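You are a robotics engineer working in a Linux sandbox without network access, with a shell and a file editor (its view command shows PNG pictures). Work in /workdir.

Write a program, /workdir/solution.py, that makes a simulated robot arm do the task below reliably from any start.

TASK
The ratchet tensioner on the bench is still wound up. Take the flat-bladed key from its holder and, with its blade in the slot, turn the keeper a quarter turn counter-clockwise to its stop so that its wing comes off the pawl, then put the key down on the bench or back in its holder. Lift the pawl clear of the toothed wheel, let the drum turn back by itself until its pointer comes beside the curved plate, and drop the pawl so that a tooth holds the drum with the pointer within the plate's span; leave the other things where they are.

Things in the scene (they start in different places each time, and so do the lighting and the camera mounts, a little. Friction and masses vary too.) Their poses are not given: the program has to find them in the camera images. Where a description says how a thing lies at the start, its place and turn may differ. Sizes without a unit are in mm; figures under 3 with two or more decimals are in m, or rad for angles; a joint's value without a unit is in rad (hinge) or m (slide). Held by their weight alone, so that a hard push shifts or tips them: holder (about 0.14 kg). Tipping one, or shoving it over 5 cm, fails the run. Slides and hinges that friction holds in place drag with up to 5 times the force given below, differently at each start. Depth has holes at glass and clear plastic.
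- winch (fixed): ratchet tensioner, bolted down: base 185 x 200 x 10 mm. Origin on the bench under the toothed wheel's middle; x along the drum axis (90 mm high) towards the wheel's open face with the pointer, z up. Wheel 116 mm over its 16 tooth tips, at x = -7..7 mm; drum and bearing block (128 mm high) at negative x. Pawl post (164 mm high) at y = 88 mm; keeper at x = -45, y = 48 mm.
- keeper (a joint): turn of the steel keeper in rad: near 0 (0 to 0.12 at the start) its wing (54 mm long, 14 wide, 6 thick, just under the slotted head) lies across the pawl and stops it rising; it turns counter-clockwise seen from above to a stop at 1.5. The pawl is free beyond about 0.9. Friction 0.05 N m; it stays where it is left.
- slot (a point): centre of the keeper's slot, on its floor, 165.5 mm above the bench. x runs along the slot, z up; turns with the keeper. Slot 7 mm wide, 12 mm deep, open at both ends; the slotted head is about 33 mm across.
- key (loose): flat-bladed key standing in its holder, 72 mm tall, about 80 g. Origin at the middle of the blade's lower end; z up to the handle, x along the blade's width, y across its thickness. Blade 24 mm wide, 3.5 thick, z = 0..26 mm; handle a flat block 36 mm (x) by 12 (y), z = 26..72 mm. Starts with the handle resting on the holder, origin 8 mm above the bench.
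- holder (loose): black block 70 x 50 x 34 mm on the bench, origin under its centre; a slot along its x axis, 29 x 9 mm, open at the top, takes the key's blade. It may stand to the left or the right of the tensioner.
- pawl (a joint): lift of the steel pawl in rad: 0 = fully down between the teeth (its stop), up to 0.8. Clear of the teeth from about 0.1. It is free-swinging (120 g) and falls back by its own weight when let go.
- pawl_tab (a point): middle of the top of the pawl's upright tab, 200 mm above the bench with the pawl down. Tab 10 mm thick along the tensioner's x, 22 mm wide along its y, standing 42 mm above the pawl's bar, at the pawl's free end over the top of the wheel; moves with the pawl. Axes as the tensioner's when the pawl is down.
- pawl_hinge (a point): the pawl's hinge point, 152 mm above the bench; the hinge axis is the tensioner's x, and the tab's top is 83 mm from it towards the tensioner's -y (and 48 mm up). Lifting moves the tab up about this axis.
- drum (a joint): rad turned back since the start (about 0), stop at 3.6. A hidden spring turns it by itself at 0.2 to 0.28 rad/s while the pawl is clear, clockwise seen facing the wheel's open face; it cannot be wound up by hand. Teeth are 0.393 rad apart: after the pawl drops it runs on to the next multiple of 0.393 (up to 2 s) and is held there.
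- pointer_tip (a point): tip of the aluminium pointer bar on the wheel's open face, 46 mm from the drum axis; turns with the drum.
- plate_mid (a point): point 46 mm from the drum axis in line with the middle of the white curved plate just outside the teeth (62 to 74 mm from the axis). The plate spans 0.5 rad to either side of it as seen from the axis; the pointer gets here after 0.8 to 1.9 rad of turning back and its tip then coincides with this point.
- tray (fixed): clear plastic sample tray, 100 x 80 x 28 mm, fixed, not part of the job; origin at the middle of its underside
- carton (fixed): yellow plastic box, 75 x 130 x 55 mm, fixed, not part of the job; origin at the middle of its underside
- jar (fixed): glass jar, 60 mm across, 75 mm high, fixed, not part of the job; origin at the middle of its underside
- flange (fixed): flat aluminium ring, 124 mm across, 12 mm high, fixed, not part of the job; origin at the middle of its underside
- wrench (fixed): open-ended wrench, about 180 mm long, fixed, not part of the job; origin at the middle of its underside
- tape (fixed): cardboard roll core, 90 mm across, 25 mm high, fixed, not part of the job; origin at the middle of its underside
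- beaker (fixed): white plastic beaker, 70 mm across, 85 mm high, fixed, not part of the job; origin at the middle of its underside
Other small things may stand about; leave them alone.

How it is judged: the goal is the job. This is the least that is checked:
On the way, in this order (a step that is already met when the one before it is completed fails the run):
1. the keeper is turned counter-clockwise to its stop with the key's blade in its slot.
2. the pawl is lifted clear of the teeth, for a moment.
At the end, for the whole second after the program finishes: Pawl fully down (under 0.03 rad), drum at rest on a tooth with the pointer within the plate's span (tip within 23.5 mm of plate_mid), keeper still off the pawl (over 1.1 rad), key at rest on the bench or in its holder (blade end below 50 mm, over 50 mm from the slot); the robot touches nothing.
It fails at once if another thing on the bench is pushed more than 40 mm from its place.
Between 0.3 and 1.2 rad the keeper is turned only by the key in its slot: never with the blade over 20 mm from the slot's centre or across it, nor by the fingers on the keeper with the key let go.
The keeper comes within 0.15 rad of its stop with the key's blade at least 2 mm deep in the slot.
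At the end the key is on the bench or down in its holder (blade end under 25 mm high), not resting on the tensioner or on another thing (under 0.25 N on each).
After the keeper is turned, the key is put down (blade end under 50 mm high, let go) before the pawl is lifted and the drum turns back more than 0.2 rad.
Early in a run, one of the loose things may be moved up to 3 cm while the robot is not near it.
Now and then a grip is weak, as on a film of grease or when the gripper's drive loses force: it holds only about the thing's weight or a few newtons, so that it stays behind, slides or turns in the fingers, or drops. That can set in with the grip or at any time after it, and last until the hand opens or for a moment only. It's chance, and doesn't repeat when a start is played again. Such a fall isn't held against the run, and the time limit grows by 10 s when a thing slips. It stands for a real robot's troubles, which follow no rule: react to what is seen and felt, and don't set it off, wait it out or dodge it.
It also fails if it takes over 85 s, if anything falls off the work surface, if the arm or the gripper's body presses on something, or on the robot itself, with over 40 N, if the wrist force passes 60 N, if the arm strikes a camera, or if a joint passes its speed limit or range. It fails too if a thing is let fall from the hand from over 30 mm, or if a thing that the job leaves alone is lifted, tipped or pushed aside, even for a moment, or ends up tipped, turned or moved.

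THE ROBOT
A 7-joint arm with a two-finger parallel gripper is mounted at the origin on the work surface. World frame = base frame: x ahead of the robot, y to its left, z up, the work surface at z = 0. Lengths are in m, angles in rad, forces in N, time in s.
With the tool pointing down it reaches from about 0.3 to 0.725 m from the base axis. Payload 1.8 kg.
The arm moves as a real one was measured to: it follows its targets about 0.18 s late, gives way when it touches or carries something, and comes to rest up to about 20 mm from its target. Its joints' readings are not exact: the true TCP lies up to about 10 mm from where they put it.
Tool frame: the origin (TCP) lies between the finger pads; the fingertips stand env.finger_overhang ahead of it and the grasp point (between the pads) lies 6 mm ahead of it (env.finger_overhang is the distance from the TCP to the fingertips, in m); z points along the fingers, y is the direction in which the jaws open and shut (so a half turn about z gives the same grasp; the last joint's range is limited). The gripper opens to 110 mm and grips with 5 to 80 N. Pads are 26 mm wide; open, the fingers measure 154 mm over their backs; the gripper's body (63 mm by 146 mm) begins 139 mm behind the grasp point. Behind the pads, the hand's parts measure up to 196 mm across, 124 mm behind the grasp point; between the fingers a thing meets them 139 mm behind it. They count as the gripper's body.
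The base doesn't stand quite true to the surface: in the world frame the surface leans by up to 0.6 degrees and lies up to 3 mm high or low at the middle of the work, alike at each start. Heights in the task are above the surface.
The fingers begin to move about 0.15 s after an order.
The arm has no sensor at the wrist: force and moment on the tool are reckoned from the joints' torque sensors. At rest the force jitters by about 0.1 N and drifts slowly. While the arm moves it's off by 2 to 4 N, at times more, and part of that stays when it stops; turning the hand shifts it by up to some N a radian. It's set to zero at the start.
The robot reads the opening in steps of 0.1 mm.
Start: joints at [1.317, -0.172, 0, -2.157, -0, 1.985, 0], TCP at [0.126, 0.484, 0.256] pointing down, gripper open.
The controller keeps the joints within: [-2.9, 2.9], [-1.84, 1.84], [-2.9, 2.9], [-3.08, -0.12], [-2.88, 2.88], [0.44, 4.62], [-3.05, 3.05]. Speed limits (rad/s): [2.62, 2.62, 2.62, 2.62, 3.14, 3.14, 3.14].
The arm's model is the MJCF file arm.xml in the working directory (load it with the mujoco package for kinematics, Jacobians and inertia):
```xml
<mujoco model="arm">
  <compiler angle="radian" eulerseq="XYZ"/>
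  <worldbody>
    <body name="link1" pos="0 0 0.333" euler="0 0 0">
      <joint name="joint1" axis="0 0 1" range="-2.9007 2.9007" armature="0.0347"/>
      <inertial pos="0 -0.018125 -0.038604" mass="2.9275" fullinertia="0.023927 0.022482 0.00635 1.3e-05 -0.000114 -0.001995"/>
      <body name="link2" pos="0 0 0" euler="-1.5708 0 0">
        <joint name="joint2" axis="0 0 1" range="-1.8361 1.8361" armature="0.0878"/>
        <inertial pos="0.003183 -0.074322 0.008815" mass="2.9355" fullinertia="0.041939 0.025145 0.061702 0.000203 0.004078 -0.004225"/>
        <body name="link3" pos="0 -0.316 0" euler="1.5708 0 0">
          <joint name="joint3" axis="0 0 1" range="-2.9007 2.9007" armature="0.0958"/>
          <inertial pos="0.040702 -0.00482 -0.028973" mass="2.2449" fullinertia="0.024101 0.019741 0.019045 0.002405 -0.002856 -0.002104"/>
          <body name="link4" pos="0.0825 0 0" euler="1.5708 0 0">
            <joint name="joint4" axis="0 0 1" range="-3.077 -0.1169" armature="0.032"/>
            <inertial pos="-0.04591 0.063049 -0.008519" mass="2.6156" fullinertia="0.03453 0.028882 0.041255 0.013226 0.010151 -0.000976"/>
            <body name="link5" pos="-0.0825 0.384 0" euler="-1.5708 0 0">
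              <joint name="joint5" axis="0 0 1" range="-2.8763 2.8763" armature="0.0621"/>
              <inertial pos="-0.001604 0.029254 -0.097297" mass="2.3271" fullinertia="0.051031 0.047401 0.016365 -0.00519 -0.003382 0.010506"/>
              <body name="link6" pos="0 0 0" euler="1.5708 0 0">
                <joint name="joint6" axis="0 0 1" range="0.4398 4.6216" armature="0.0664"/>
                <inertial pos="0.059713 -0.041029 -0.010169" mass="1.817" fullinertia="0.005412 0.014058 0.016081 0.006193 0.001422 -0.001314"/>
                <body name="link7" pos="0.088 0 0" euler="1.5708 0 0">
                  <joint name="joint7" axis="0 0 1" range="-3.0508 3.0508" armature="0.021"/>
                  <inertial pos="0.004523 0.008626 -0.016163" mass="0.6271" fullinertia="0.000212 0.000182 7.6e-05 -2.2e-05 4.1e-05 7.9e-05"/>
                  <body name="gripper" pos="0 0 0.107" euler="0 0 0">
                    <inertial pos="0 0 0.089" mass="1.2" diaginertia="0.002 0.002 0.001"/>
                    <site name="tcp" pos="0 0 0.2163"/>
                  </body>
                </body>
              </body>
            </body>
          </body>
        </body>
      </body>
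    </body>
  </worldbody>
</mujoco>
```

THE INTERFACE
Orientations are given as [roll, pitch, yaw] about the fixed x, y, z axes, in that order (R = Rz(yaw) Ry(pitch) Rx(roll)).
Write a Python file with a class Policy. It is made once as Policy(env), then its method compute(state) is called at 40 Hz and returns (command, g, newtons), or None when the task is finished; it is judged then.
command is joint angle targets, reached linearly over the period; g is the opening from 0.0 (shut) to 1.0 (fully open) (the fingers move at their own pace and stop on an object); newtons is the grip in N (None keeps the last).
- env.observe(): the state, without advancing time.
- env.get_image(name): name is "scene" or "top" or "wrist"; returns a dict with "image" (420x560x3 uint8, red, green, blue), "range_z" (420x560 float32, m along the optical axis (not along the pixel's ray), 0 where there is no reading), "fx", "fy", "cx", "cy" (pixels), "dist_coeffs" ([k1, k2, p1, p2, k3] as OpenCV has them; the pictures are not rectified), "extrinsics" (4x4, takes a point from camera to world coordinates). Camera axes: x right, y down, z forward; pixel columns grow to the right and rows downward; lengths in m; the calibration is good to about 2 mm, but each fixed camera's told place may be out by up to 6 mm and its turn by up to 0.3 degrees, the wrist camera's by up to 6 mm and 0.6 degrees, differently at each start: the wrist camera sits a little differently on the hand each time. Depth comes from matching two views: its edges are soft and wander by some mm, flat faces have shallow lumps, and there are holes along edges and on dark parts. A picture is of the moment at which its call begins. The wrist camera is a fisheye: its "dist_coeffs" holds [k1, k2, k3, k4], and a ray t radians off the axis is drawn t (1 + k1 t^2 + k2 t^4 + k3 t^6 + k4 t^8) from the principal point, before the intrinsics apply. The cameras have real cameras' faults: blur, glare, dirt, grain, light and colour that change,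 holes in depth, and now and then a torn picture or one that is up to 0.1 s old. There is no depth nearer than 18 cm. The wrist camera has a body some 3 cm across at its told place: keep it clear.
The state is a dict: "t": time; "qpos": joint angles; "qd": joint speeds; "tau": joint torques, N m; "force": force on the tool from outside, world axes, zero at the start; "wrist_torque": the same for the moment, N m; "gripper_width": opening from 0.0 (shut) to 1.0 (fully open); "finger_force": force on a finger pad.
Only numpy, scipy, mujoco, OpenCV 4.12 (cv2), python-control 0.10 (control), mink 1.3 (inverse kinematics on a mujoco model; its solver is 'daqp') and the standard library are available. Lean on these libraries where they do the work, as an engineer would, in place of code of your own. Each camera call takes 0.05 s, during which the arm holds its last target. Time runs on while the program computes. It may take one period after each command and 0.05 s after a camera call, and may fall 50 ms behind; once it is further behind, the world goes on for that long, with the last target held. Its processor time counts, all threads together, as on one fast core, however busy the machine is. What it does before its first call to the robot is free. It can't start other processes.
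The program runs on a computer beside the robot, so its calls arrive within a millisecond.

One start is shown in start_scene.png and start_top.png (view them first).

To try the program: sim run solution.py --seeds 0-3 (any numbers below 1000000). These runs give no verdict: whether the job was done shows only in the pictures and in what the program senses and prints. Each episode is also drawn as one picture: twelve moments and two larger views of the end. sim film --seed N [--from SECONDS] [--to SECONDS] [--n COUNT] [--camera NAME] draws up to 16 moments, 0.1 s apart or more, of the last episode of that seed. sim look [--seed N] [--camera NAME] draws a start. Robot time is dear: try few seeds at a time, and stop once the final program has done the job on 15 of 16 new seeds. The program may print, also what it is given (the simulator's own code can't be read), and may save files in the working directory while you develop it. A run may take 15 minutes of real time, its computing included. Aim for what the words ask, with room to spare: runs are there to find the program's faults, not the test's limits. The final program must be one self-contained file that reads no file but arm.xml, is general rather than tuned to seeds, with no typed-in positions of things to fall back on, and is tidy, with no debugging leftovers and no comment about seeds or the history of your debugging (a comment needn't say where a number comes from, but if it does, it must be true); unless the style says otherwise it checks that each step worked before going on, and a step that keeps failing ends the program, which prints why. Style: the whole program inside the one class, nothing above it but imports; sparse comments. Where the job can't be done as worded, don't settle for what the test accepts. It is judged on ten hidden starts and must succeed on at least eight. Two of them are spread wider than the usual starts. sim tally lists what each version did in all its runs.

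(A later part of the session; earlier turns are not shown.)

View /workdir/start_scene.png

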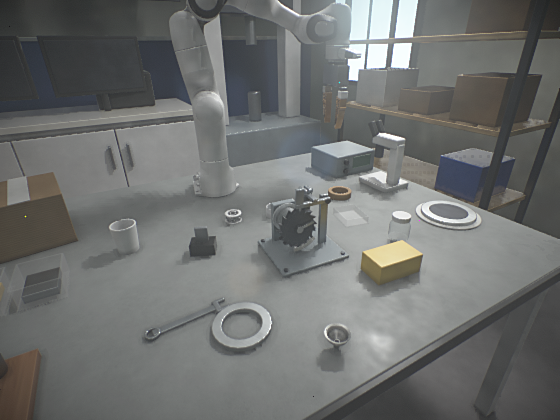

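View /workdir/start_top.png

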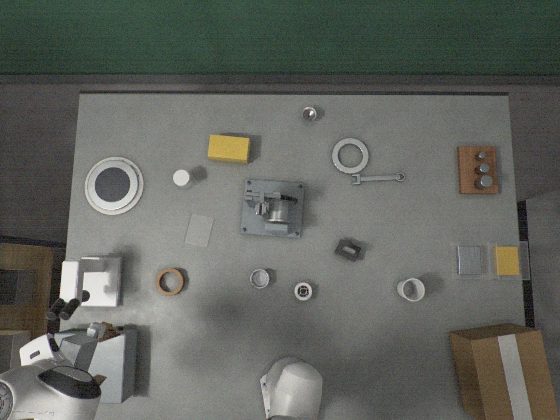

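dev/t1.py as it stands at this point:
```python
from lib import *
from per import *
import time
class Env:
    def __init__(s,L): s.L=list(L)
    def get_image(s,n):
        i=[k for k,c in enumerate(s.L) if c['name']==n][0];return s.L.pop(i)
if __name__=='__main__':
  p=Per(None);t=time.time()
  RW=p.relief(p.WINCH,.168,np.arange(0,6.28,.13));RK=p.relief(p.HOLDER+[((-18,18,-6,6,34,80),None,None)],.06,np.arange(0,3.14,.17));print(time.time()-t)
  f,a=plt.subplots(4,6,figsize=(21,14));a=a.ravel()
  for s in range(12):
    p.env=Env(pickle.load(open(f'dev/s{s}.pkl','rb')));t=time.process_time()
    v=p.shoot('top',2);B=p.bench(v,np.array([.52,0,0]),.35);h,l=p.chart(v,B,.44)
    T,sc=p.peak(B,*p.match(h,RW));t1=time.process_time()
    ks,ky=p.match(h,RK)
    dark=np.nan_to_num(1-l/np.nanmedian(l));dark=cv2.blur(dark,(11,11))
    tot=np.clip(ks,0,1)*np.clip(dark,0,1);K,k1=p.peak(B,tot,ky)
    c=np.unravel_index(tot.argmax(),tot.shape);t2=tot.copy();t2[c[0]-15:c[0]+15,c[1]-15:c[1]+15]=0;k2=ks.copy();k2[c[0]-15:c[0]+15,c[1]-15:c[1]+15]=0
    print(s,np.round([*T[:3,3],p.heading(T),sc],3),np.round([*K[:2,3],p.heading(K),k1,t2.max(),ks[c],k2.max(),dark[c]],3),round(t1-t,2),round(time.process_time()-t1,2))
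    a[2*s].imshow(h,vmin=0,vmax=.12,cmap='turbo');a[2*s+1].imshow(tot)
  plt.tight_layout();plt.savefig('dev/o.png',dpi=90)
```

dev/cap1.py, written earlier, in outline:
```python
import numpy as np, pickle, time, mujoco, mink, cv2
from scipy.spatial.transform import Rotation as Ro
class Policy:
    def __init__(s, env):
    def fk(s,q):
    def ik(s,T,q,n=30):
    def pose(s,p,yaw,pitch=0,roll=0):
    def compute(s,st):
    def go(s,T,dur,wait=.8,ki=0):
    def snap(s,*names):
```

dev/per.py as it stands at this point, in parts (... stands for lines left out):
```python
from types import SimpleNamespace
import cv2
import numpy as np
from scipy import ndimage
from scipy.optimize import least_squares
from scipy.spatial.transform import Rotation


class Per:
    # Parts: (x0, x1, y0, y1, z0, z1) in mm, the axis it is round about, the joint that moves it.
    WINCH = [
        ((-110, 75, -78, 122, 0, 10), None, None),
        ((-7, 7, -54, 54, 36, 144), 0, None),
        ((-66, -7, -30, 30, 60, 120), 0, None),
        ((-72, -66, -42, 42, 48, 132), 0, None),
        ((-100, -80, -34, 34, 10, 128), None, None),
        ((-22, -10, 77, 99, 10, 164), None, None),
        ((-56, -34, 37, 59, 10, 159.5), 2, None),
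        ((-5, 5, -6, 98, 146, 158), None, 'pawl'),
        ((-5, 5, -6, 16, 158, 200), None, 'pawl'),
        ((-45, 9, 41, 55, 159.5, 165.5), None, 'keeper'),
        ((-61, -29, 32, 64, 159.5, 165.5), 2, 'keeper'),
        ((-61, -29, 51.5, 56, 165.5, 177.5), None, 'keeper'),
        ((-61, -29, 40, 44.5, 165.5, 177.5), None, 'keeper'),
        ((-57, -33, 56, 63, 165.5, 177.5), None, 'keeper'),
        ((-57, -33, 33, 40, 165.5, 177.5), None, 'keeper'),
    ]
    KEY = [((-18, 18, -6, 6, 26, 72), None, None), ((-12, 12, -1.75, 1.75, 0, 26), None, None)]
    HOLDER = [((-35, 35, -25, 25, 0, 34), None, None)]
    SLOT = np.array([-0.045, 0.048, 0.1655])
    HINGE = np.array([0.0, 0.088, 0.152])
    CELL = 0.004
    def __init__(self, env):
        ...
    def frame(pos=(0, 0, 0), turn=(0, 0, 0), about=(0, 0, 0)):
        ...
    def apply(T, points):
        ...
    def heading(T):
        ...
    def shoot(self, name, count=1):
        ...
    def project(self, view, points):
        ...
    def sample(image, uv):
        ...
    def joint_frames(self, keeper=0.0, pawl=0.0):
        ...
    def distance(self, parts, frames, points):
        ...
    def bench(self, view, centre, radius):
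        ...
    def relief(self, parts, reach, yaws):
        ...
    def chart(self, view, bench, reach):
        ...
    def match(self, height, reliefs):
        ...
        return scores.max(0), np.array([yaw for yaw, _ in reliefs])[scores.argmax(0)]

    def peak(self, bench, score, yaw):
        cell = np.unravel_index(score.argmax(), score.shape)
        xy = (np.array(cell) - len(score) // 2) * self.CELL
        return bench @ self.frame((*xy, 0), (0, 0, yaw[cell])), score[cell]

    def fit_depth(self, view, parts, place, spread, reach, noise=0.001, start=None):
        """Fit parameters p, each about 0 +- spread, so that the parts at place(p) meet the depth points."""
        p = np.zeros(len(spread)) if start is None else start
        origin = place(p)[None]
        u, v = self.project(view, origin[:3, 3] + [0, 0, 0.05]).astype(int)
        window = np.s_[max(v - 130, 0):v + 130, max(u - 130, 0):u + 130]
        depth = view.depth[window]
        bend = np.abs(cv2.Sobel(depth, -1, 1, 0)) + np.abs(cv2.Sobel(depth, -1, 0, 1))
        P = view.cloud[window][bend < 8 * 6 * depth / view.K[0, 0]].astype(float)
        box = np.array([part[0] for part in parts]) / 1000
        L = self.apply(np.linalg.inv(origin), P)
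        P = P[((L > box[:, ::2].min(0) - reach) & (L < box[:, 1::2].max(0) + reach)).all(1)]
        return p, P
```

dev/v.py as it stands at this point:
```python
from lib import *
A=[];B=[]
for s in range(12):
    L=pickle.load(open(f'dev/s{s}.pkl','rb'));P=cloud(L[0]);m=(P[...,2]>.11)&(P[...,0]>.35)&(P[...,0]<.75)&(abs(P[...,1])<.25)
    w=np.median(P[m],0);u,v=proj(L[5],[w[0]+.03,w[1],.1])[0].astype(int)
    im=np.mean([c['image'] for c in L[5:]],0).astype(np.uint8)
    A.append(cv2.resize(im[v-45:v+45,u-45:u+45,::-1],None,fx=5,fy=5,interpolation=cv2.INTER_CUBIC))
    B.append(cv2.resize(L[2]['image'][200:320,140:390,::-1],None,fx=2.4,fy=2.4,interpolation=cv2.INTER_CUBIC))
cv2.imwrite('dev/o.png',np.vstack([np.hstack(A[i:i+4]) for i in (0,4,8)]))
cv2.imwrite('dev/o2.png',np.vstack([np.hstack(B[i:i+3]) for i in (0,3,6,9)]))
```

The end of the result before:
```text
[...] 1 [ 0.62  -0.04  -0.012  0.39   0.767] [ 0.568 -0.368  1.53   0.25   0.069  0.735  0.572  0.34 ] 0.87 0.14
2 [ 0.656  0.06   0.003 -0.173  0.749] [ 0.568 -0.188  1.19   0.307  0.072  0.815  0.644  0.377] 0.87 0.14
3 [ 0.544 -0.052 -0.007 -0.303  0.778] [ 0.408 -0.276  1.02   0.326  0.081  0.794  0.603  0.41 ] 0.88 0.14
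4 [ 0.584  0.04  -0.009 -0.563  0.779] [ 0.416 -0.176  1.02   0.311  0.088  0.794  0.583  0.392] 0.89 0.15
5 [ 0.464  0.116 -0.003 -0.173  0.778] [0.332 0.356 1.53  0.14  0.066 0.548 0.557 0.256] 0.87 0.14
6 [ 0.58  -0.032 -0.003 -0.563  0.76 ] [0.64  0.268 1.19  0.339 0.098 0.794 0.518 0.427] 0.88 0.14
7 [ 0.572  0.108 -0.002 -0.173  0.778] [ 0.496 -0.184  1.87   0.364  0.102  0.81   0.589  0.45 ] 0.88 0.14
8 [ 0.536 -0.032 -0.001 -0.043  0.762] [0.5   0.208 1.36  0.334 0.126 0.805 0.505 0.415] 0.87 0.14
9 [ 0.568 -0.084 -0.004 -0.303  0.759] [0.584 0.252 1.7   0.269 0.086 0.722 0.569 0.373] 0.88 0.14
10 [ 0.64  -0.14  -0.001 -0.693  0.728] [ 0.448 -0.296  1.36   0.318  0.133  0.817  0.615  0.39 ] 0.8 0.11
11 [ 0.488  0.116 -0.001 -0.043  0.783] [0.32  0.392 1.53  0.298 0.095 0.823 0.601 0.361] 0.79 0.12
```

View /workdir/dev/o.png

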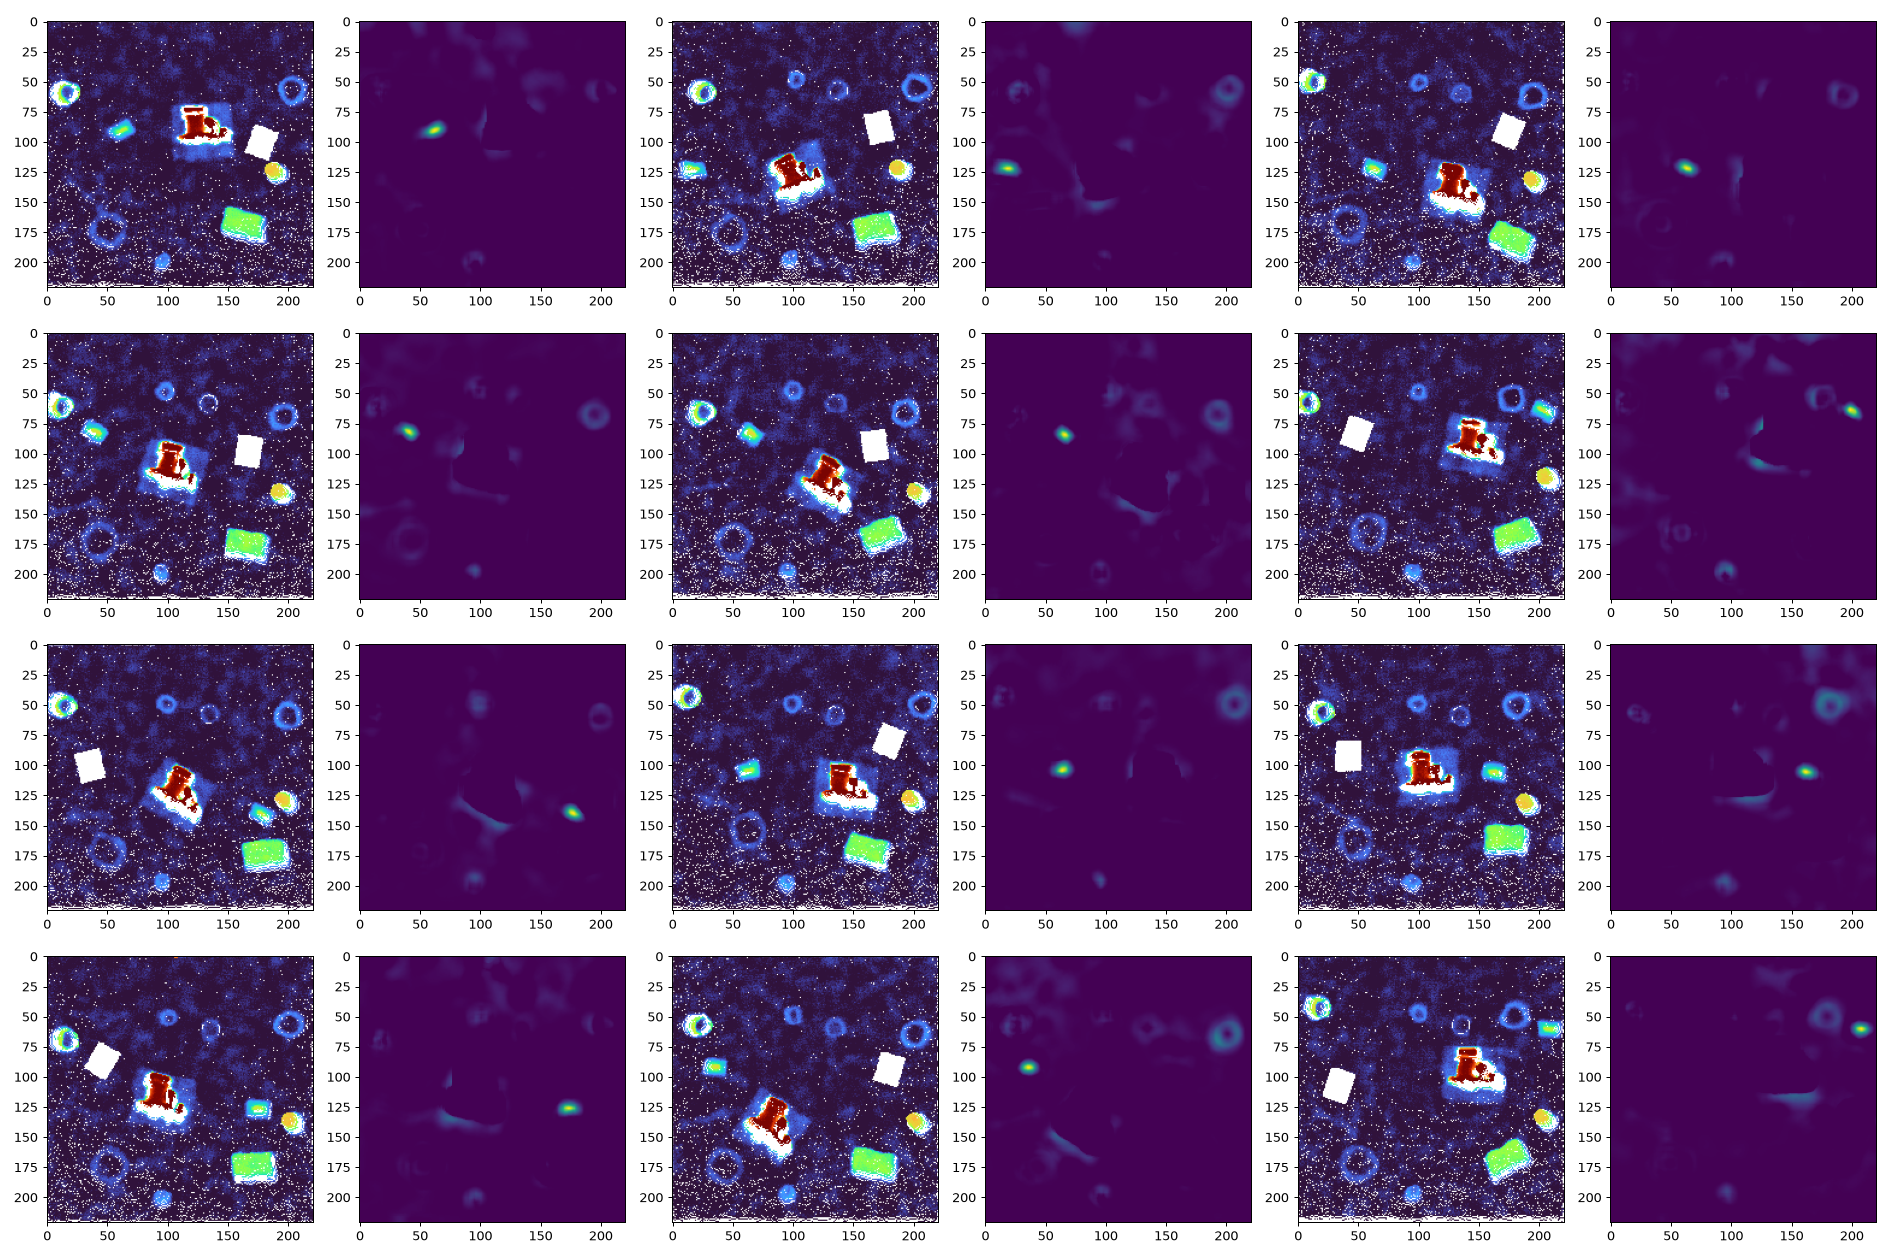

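```bash
cd /workdir; python - <<'E'
s=open('dev/per.py').read()
s=s[:s.index('    def fit_depth')]
s+='''    def surface(self, view, parts, origin, margin, limit):
        """Depth points around the parts, without those smeared across an edge."""
        box = np.array([part[0] for part in parts]) / 1000
        lo, hi = box[:, ::2].min(0) - margin, box[:, 1::2].max(0) + margin
        L = self.apply(np.linalg.inv(origin).astype(np.float32), view.cloud)
        bend = np.abs(cv2.Laplacian(view.depth, -1))
        keep = ((L > lo) & (L < hi)).all(-1) & (bend < 0.03 * view.depth)
        P = view.cloud[keep].astype(float)
        return P[np.linspace(0, len(P) - 1, min(len(P), limit)).astype(int)]

    def fit(self, points, parts, place, spread, scales):
        """Parameters, each about 0 +- spread, that lay the parts at place(parameters) on the points."""
        x = np.zeros(len(spread))
        for scale in scales:
            def errors(x):
                return np.r_[self.distance(parts, place(x * spread), points) / scale, 0.5 * x]
            x = least_squares(errors, x, loss='cauchy', max_nfev=6, diff_step=None).x
        return x * spread
    GROUND = [((-200, 200, -200, 200, -20, 0), None, None)]

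    def fit_winch(self, view, guess, keeper, spread, scales):
        def place(p):
            T = guess @ self.frame(p[:3], p[3:6], (0, 0, 0.1))
            return {j: T @ F for j, F in self.joint_frames(keeper + p[6]).items()}
        P = self.surface(view, self.WINCH, guess, 0.02, 100000)
        high = self.apply(np.linalg.inv(guess), P)[:, 2] > 0.03
        P = np.r_[P[high][::high.sum() // 2500 + 1], P[~high][::(~high).sum() // 1000 + 1]]
        p = self.fit(P, self.WINCH + self.GROUND, place, np.array(spread), scales)
        return place(p), keeper + p[6], P

    def outline(self, view, place, lines, spread, reaches):
        """Parameters that lay line segments (ends at place(parameters, lines)) on edges in the picture."""
        x = np.zeros(len(spread))
        image = cv2.GaussianBlur(view.image, (0, 0), 0.6)
        for reach in reaches:
            ends = self.project(view, place(x * spread, lines))
            along = ends[:, 1] - ends[:, 0]
            normal = along[:, ::-1] * [1, -1] / np.linalg.norm(along, axis=1, keepdims=True)
            steps = np.arange(-reach - 0.5, reach + 0.6, 0.25)
            uv = (ends[:, 0, None, None] + along[:, None, None] * np.linspace(0, 1, 7)[:, None, None]
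                  + normal[:, None, None] * steps[:, None])
            profile = self.sample(image, uv).mean(1)
            slope = np.linalg.norm(profile[:, 4:] - profile[:, :-4], axis=-1)
            slope = ndimage.gaussian_filter1d(slope, 1.0, axis=1)
            top = slope.argmax(1)
            weight = np.minimum(slope.max(1) / np.median(slope.max(1)), 1) * (top > 0) * (top < slope.shape[1] - 1)
            found = ends.mean(1) + normal * steps[top + 2, None]

            def errors(x):
                middle = self.project(view, place(x * spread, lines)).mean(1)
                return np.r_[weight * ((middle - found) * normal).sum(1) / (0.2 * reach), 0.5 * x]
            result = least_squares(errors, x, loss='cauchy', max_nfev=8)
            x = result.x
        return x * spread, found, weight, result.fun[:len(lines)] * .2 * reach
'''
open('dev/per.py','w').write(s)
E
cat > dev/t2.py <<'E'
from t1 import *
np.set_printoptions(suppress=True,linewidth=200)
def wire(p,v,parts,fr,ax,c='r'):
    for box,axis,j in parts:
        b=np.reshape(box,(3,2))/1e3;L=[]
        if axis is None:
            for k in range(3):
                for i in range(2):
                    for m in range(2):
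                        X=np.zeros((60,3));X[:,k]=np.linspace(*b[k],60);X[:,k-1]=b[k-1,i];X[:,k-2]=b[k-2,m];L.append(X)
        else:
            a=np.linspace(0,6.283,200);r=(b[axis-1,1]-b[axis-1,0])/2
            for i in range(2):
                X=np.zeros((200,3));X[:,axis]=b[axis,i];X[:,axis-1]=b[axis-1].mean()+r*np.cos(a);X[:,axis-2]=b[axis-2].mean()+r*np.sin(a);L.append(X)
        for X in L:
            X=p.apply(fr[j],X);d=v.pose[:3,3]-X;d/=np.linalg.norm(d,axis=1,keepdims=True)
            s=np.r_[.001:.2:.002];vis=p.distance(parts,fr,(X[:,None]+d[:,None]*s[:,None]).reshape(-1,3)).reshape(len(X),-1).min(1)>-1e-5
            uv=p.project(v,X);uv[~vis]=np.nan;ax.plot(*uv.T,c,lw=.6)
if __name__=='__main__':
  log,pics=pickle.load(open(glob.glob('dev/c1_*')[0],'rb'))
  W=[p for p in pics if p['name']=='wrist'];p=Per(None)
  f,a=plt.subplots(2,3,figsize=(21,14));a=a.ravel();i=0
  for k in (1,2,3,4,5,6,7,9,10):
    p.env=Env([W[k]]);v=p.shoot('wrist');t=time.time()
    fr,kp,P=p.fit_winch(v,p.frame((.46,.056,.004)),.06,[.01,.01,.01,.02,.02,.1,.1],(.006,.002,.001))
    T=fr[None];print(k,np.round(p.apply(T,p.SLOT)*1e3,2),np.round([p.heading(T),kp,p.heading(T)+kp],3),len(P),np.mean(abs(p.distance(p.WINCH+p.GROUND,fr,P))<.0015).round(2),round(time.time()-t,2))
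    if k in (2,4,5,6,7,9):
        a[i].imshow(v.image/255,interpolation='lanczos');wire(p,v,p.WINCH,fr,a[i]);u,w=p.project(v,p.apply(T,np.array([-.02,.025,.13])));a[i].set_xlim(u-75,u+75);a[i].set_ylim(w+75,w-75);i+=1
  plt.tight_layout();plt.savefig('dev/o.png',dpi=95)
E
python dev/t2.py
```

View /workdir/dev/o.png

```text
1 [412.78  86.9  169.87] [0.079 0.087 0.166] 2429 0.81 0.26
2 [412.66  88.72 170.28] [0.083 0.083 0.166] 2897 0.88 0.27
3 [412.33  88.78 170.22] [0.087 0.083 0.17 ] 2834 0.87 0.27
4 [413.15  88.83 170.31] [0.085 0.085 0.17 ] 2703 0.86 0.27
5 [417.76  85.77 169.75] [0.086 0.082 0.168] 2570 0.89 0.23
6 [413.5  93.4 169.4] [0.094 0.098 0.192] 3034 0.84 0.27
7 [413.29  84.94 169.65] [0.075 0.096 0.171] 3391 0.8 0.3
9 [406.3   84.14 163.62] [0.106 0.106 0.212] 2391 0.78 0.24
10 [416.05  93.4  172.42] [0.083 0.061 0.144] 2386 0.81 0.24
```

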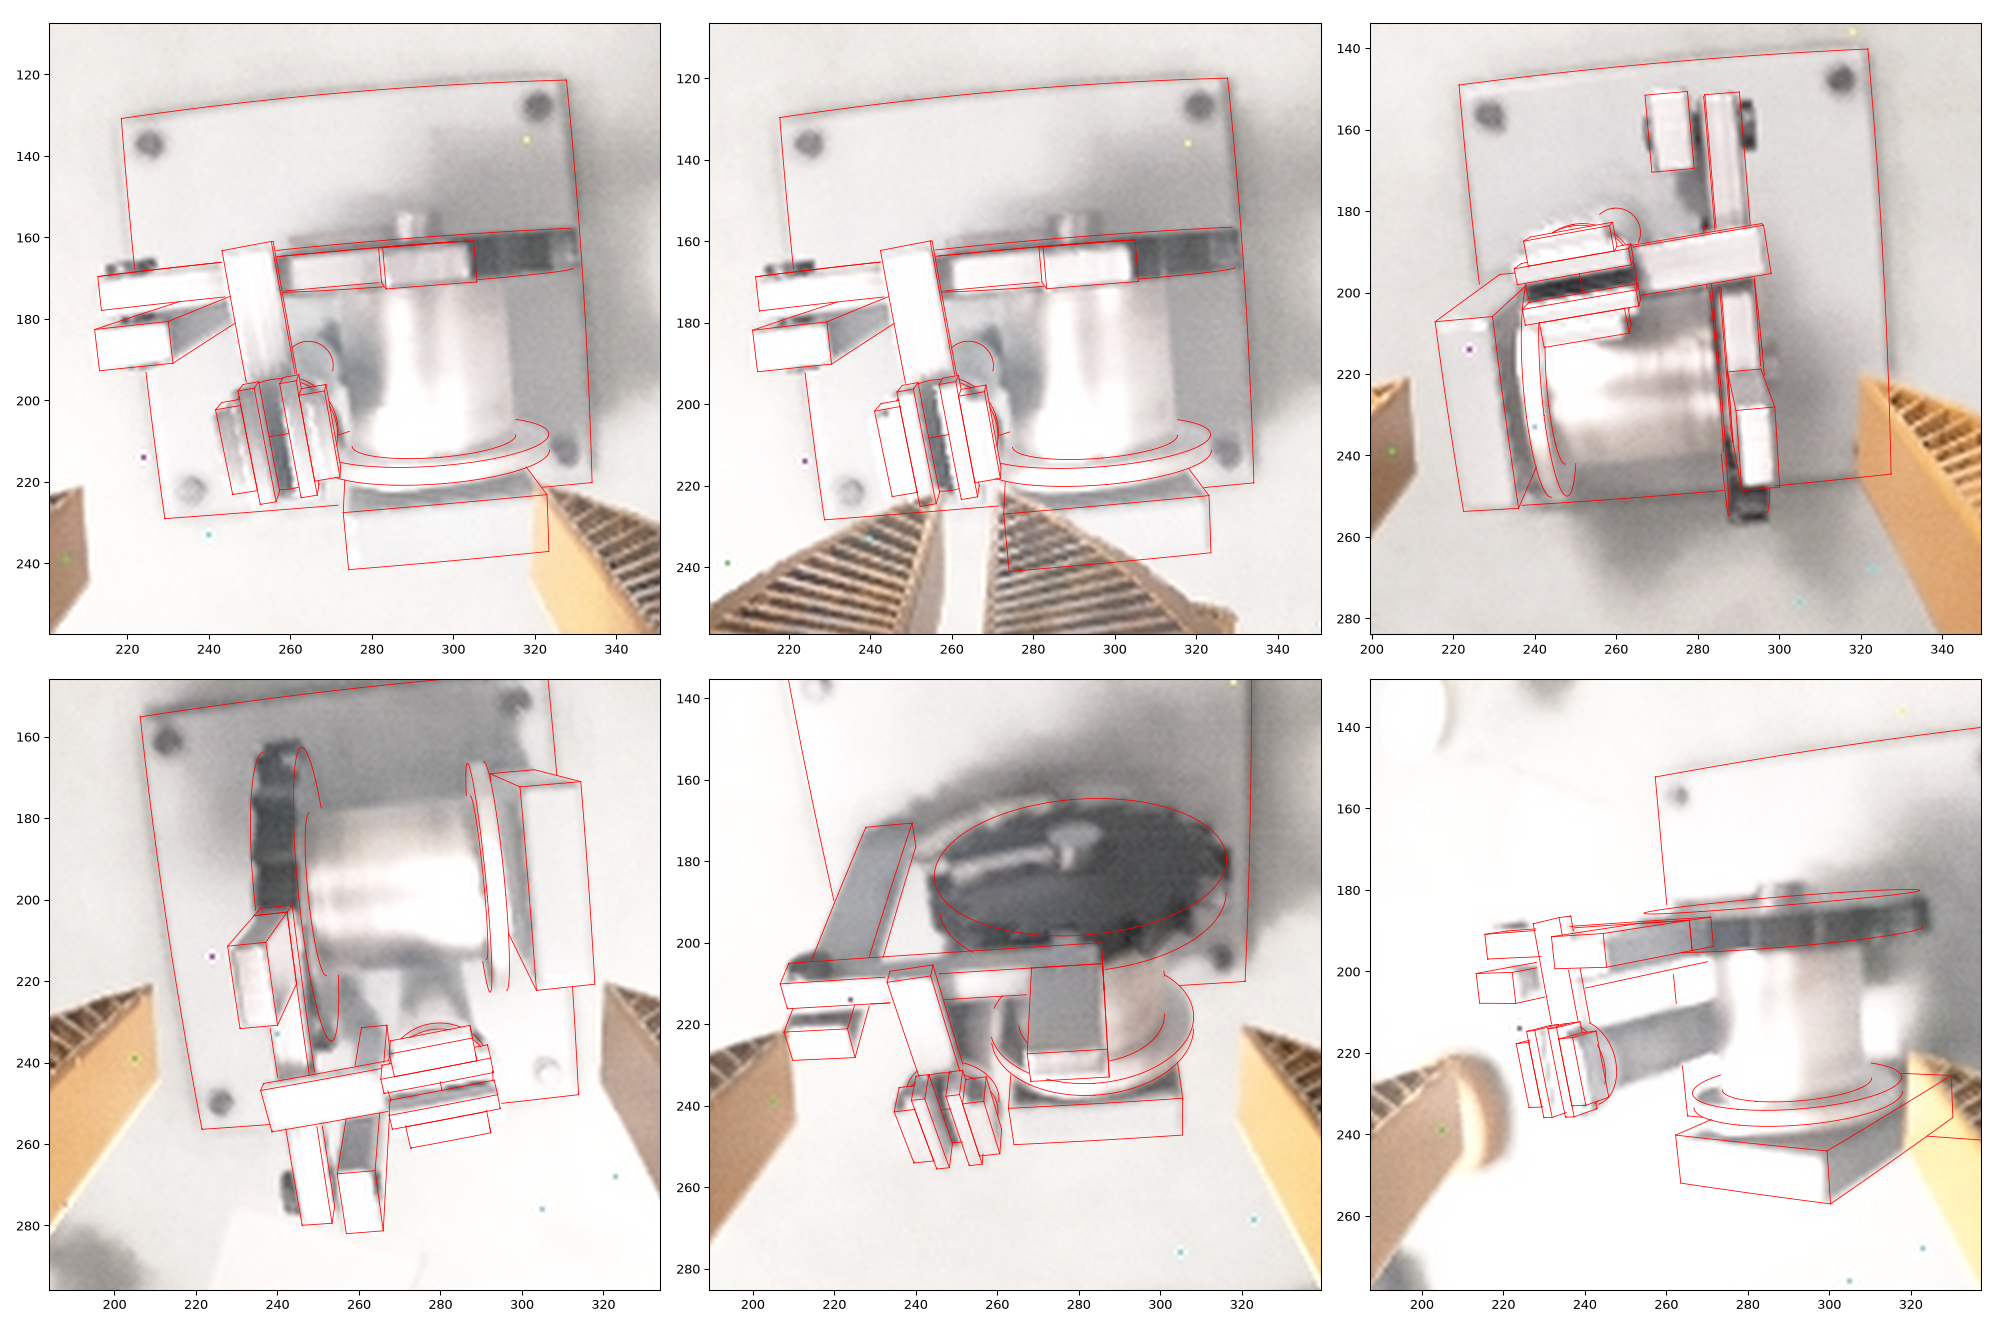

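```bash
cd /workdir; sed -i 's/((-56, -34, 37, 59, 10, 159.5), 2, None)/((-56, -34, 37, 59, 10, 158), None, None)/; s/(-110, 75, -78, 122/(-110, 75, -80, 120/' dev/per.py
cat > dev/t3.py <<'E'
from t2 import *
log,pics=pickle.load(open(glob.glob('dev/c1_*')[0],'rb'))
W=[p for p in pics if p['name']=='wrist'];p=Per(None);D=[]
for k in (1,2,3,4,5,6,7,8,9,10,12):
    p.env=Env([W[k]]);v=p.shoot('wrist')
    fr,kp,P=p.fit_winch(v,p.frame((.46,.056,.004),(0,0,.08)),.085,[.01,.01,.01,.02,.02,.1,.01],(.006,.002,.001))
    P=p.surface(v,p.WINCH,fr[None],.01,12000)
    D.append(p.apply(np.linalg.inv(fr[None]),P))
P=np.concatenate(D);fr=p.joint_frames(.085)
b0=np.array([b[0] for b in p.WINCH],float)
def res(x):
    parts=[(tuple(b),q[1],q[2]) for b,q in zip(b0+x.reshape(-1,6),p.WINCH)]
    return np.r_[p.distance(parts+p.GROUND,fr,P)/.001,x*1.]
r=least_squares(res,np.zeros(b0.size),loss='cauchy',max_nfev=15)
for b,x in zip(b0,r.x.reshape(-1,6)): print(b,np.round(x,1))
bad=P[p.distance(p.WINCH+p.GROUND,fr,P)>.0025]*1e3
f,a=plt.subplots(1,2,figsize=(20,10));a[0].scatter(bad[:,0],bad[:,1],c=bad[:,2],s=2,cmap='turbo');a[1].scatter(bad[:,1],bad[:,2],c=bad[:,0],s=2,cmap='turbo',vmin=-40,vmax=30)
for x in a:x.set_aspect(1);x.grid()
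plt.tight_layout();plt.savefig('dev/o.png',dpi=90)
E
cat > dev/t4.py <<'E'
from t2 import *
from cap1 import Policy
C=Policy(None)
def lines(w,outer):
    L=[]
    for s in (-1,1):
        z=np.linspace(.022,-.062,9)
        L+=[[(-.013,s*w,a),(-.013,s*w,b)] for a,b in zip(z,z[1:])]
        x=np.linspace(-.011,.011,4)
        L+=[[(a,s*w,.025),(b,s*w,.025)] for a,b in zip(x,x[1:])]
        z=np.linspace(.02,-.025,5)
        L+=[[(.013,s*(w+outer[0]+outer[1]*(.025-a)),a),(.013,s*(w+outer[0]+outer[1]*(.025-b)),b)] for a,b in zip(z,z[1:])]
    return np.array(L)
def calib(p,v,T,outer=(.001,.41)):
    tip=np.array([0,0,.025]);L=lines(.055,outer)
    place=lambda q,L:p.apply(T@p.frame(q[:3],q[3:],tip),L)
    blue=v.image[...,2]; 
    score=[];g=np.log(v.image+8);g=g[...,0]-g[...,2]
    mid=L.mean(1);uv=p.project(v,p.apply(T,L));al=uv[:,1]-uv[:,0];n=al[:,::-1]*[1,-1]/np.linalg.norm(al,axis=1,keepdims=True)
    G=np.stack(np.meshgrid(*[np.arange(-.009,.0091,.0015)]*3),-1).reshape(-1,3)
    U=p.project(v,p.apply(T,mid+G[:,None]))
    inward=np.sign(((p.project(v,p.apply(T,np.c_[0*mid[:,0],np.sign(mid[:,1])*.058,mid[:,2]-.005]))-uv.mean(1))*n).sum(1))[:,None]*n
    g=cv2.GaussianBlur(g,(0,0),1);sc=np.minimum(p.sample(g,U+1.5*inward)-p.sample(g,U-1.5*inward),.5).sum(1);g0=G[sc.argmax()]
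    place=lambda q,L:p.apply(T@p.frame(g0+q[:3],q[3:],tip),L)
    q,found,w,res=p.outline(v,place,L,np.array([.004]*3+[.006]*3),(3,2,1.5))
    return p.frame(g0+q[:3],q[3:],tip),np.r_[g0+q[:3],q[3:]],found,res,p.project(v,place(q,L))
if __name__=='__main__':
  f,a=plt.subplots(4,3,figsize=(21,14));a=a.ravel();R=[]
  for s in range(12):
    L=pickle.load(open(f'dev/s{s}.pkl','rb'));p=Per(Env(L));v=p.shoot('wrist',3);T=C.fk(L[0]['st']['qpos'])
    M,q,found,res,uv=calib(p,v,T);print(s,np.round(q*1e3,1),np.std(res).round(2),np.round((np.linalg.inv(T)@v.pose)[:3,3]*1e3,1));R.append(res)
    a[s].imshow(v.image/v.image.max(),interpolation='lanczos');a[s].plot(*found.T,'c.',ms=3);a[s].plot(uv[...,0].T,uv[...,1].T,'r',lw=.7);a[s].set_xlim(150,380);a[s].set_ylim(320,205)
  print(np.round(np.mean(R,0),2).reshape(2,-1))
  plt.tight_layout();plt.savefig('dev/o2.png',dpi=95)
  log,pics=pickle.load(open(glob.glob('dev/c1_*')[0],'rb'))
  W=[p for p in pics if p['name']=='wrist']
  for k in (0,1,2,3,5,6,7,9,10,11,12):
    p=Per(Env([W[k]]*2));v=p.shoot('wrist');T=W[k]['T'];M,q,*_=calib(p,v,T)
    if k==0: Ec=np.linalg.inv(T)@v.pose;mount=np.linalg.inv(Ec)@np.linalg.inv(M)@Ec
    p.mount=mount;v=p.shoot('wrist');out=''
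    if 0<k<11: fr,kp,P=p.fit_winch(v,p.frame((.46,.056,.004)),.06,[.01,.01,.01,.02,.02,.1,.1],(.006,.002,.001));out=np.round(p.apply(fr[None],p.SLOT)*1e3,2),np.round(fr[None][:2,2],4)
    print(k,np.round(q*1e3,1),out)
E
python dev/t3.py; python dev/t4.py
```

View /workdir/dev/o.png

View /workdir/dev/o2.png

```text
[-110.   75.  -80.  120.    0.   10.] [-0.9  0.5  1.   2.1  1.3  0.1]
[ -7.   7. -54.  54.  36. 144.] [ -0.   -0.1  19.9 -13.6 -10.2  -2.6]
[-66.  -7. -30.  30.  60. 120.] [ 0.9 -0.1  0.1  0.1  0.9 -0. ]
[-72. -66. -42.  42.  48. 132.] [-2.1 -0.4 -0.3 -0.3  1.7 -0.7]
[-100.  -80.  -34.   34.   10.  128.] [ 2.   0.2  0.3 -0.9  0.   0. ]
[-22. -10.  77.  99.  10. 164.] [ 2.   0.3 -0.4  0.4  0.1  0.1]
[-56. -34.  37.  59.  10. 158.] [ 1.8  0.2 -1.2  1.8  0.   0. ]
[ -5.   5.  -6.  98. 146. 158.] [-1.4  0.6  0.1 -0.6 -3.4 -0.1]
[ -5.   5.  -6.  16. 158. 200.] [ 0.  -0.1  0.1 -0.3  0.8  0. ]
[-45.    9.   41.   55.  159.5 165.5] [ 0.  -1.4  0.4 -0.6 -0.3 -0.1]
[-61.  -29.   32.   64.  159.5 165.5] [ 0.7  0.7 -1.1  0.3 -0.8  0.8]
[-61.  -29.   51.5  56.  165.5 177.5] [ 0.7 -0.2 -0.1  0.8 -0.4  0.1]
[-61.  -29.   40.   44.5 165.5 177.5] [ 0.8 -0.4 -1.4  0.   0.3 -0. ]
[-57.  -33.   56.   63.  165.5 177.5] [-0.2 -0.6  1.5 -0.2 -0.4  0.2]
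[-57.  -33.   33.   40.  165.5 177.5] [-0.  -1.6 -0.5 -1.9  1.4 -0. ]
0 [-3.3  2.  -4.2  2.1 -0.4 -8.3] 0.14 [  64.7   14.2 -196.6]
1 [-2.5 -3.2 -3.   1.7 -5.4 -3.9] 0.14 [  64.7   14.2 -196.6]
2 [-4.   2.4 -0.9 -2.4 -0.8 12.3] 0.17 [  64.7   14.2 -196.6]
3 [ 0.3  0.8 -4.7  1.8 -5.8  2. ] 0.08 [  64.7   14.2 -196.6]
4 [ 1.6  1.1  2.1  5.1 -7.4 -5. ] 0.14 [  64.7   14.2 -196.6]
5 [ 4.8  2.3 -0.  -8.   3.1 -2. ] 0.22 [  64.8   14.2 -196.6]
6 [-0.2  3.  -7.9  3.9 -7.1 -0.5] 0.2 [  64.7   14.2 -196.6]
7 [-0.3 -0.5 -3.8 -1.3 -3.  -0.5] 0.3 [  64.7   14.2 -196.6]
8 [ -1.3  -0.5  -3.6   0.2 -10.    9.3] 0.17 [  64.7   14.2 -196.6]
9 [ 0.6  3.5 -4.1 -3.5  6.8  0.7] 0.25 [  64.7   14.2 -196.6]
10 [-2.9 -3.1  0.4  3.2 -3.8 -4.8] 0.16 [  64.7   14.2 -196.6]
11 [-4.1  3.4 -0.3 -5.2 -7.7  1.6] 0.2 [  64.8   14.2 -196.6]
[[ 0.16  0.12  0.07  0.04  0.04  0.    0.   -0.02  0.08  0.11 -0.04 -0.35 -0.25 -0.01  0.01]
 [-0.04 -0.08 -0.05 -0.08 -0.1  -0.07 -0.01  0.05 -0.05 -0.01 -0.04  0.26  0.04 -0.05 -0.02]]
0 [-3.   2.  -4.3  1.5  4.1 -8.2] 
1 [-3.   2.4 -4.8  9.3 -8.8 -5. ] (array([415.27,  89.01, 165.54]), array([-0.0019,  0.0015]))
2 [-3.   2.3 -5.2 10.6 -6.6 -2.8] (array([415.17,  90.54, 165.94]), array([-0.0007, -0.0008]))
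3 [-2.9  2.3 -5.  11.2 -5.8 -3. ] (array([415.13,  90.71, 165.95]), array([-0.0015, -0.001 ]))
5 [-3.5  2.3 -4.1  4.1 -4.6 -6.6] (array([415.76,  88.6 , 165.3 ]), array([0.0016, 0.0115]))
6 [ -3.3   2.   -4.6   1.1 -15.1  -9.6] (array([415.52,  90.71, 165.36]), array([-0.0119,  0.0029]))
7 [-3.   2.6 -6.3  6.1 -8.2 -4.3] (array([414.24,  87.41, 164.68]), array([-0.0005,  0.0027]))
9 [ -3.1   1.4  -8.2  23.4 -19.2  -3.5] (array([408.38,  88.4 , 161.29]), array([0.0064, 0.0059]))
10 [ -3.5   2.6  -4.5   8.  -12.5  -5.4] (array([418.57,  92.55, 167.76]), array([-0.002 , -0.0061]))
11 [ -3.5   2.2  -5.1   2.3 -19.7  -9.2] 
12 [-2.7  2.2 -5.5 10.4 -5.8 -2.3]
```

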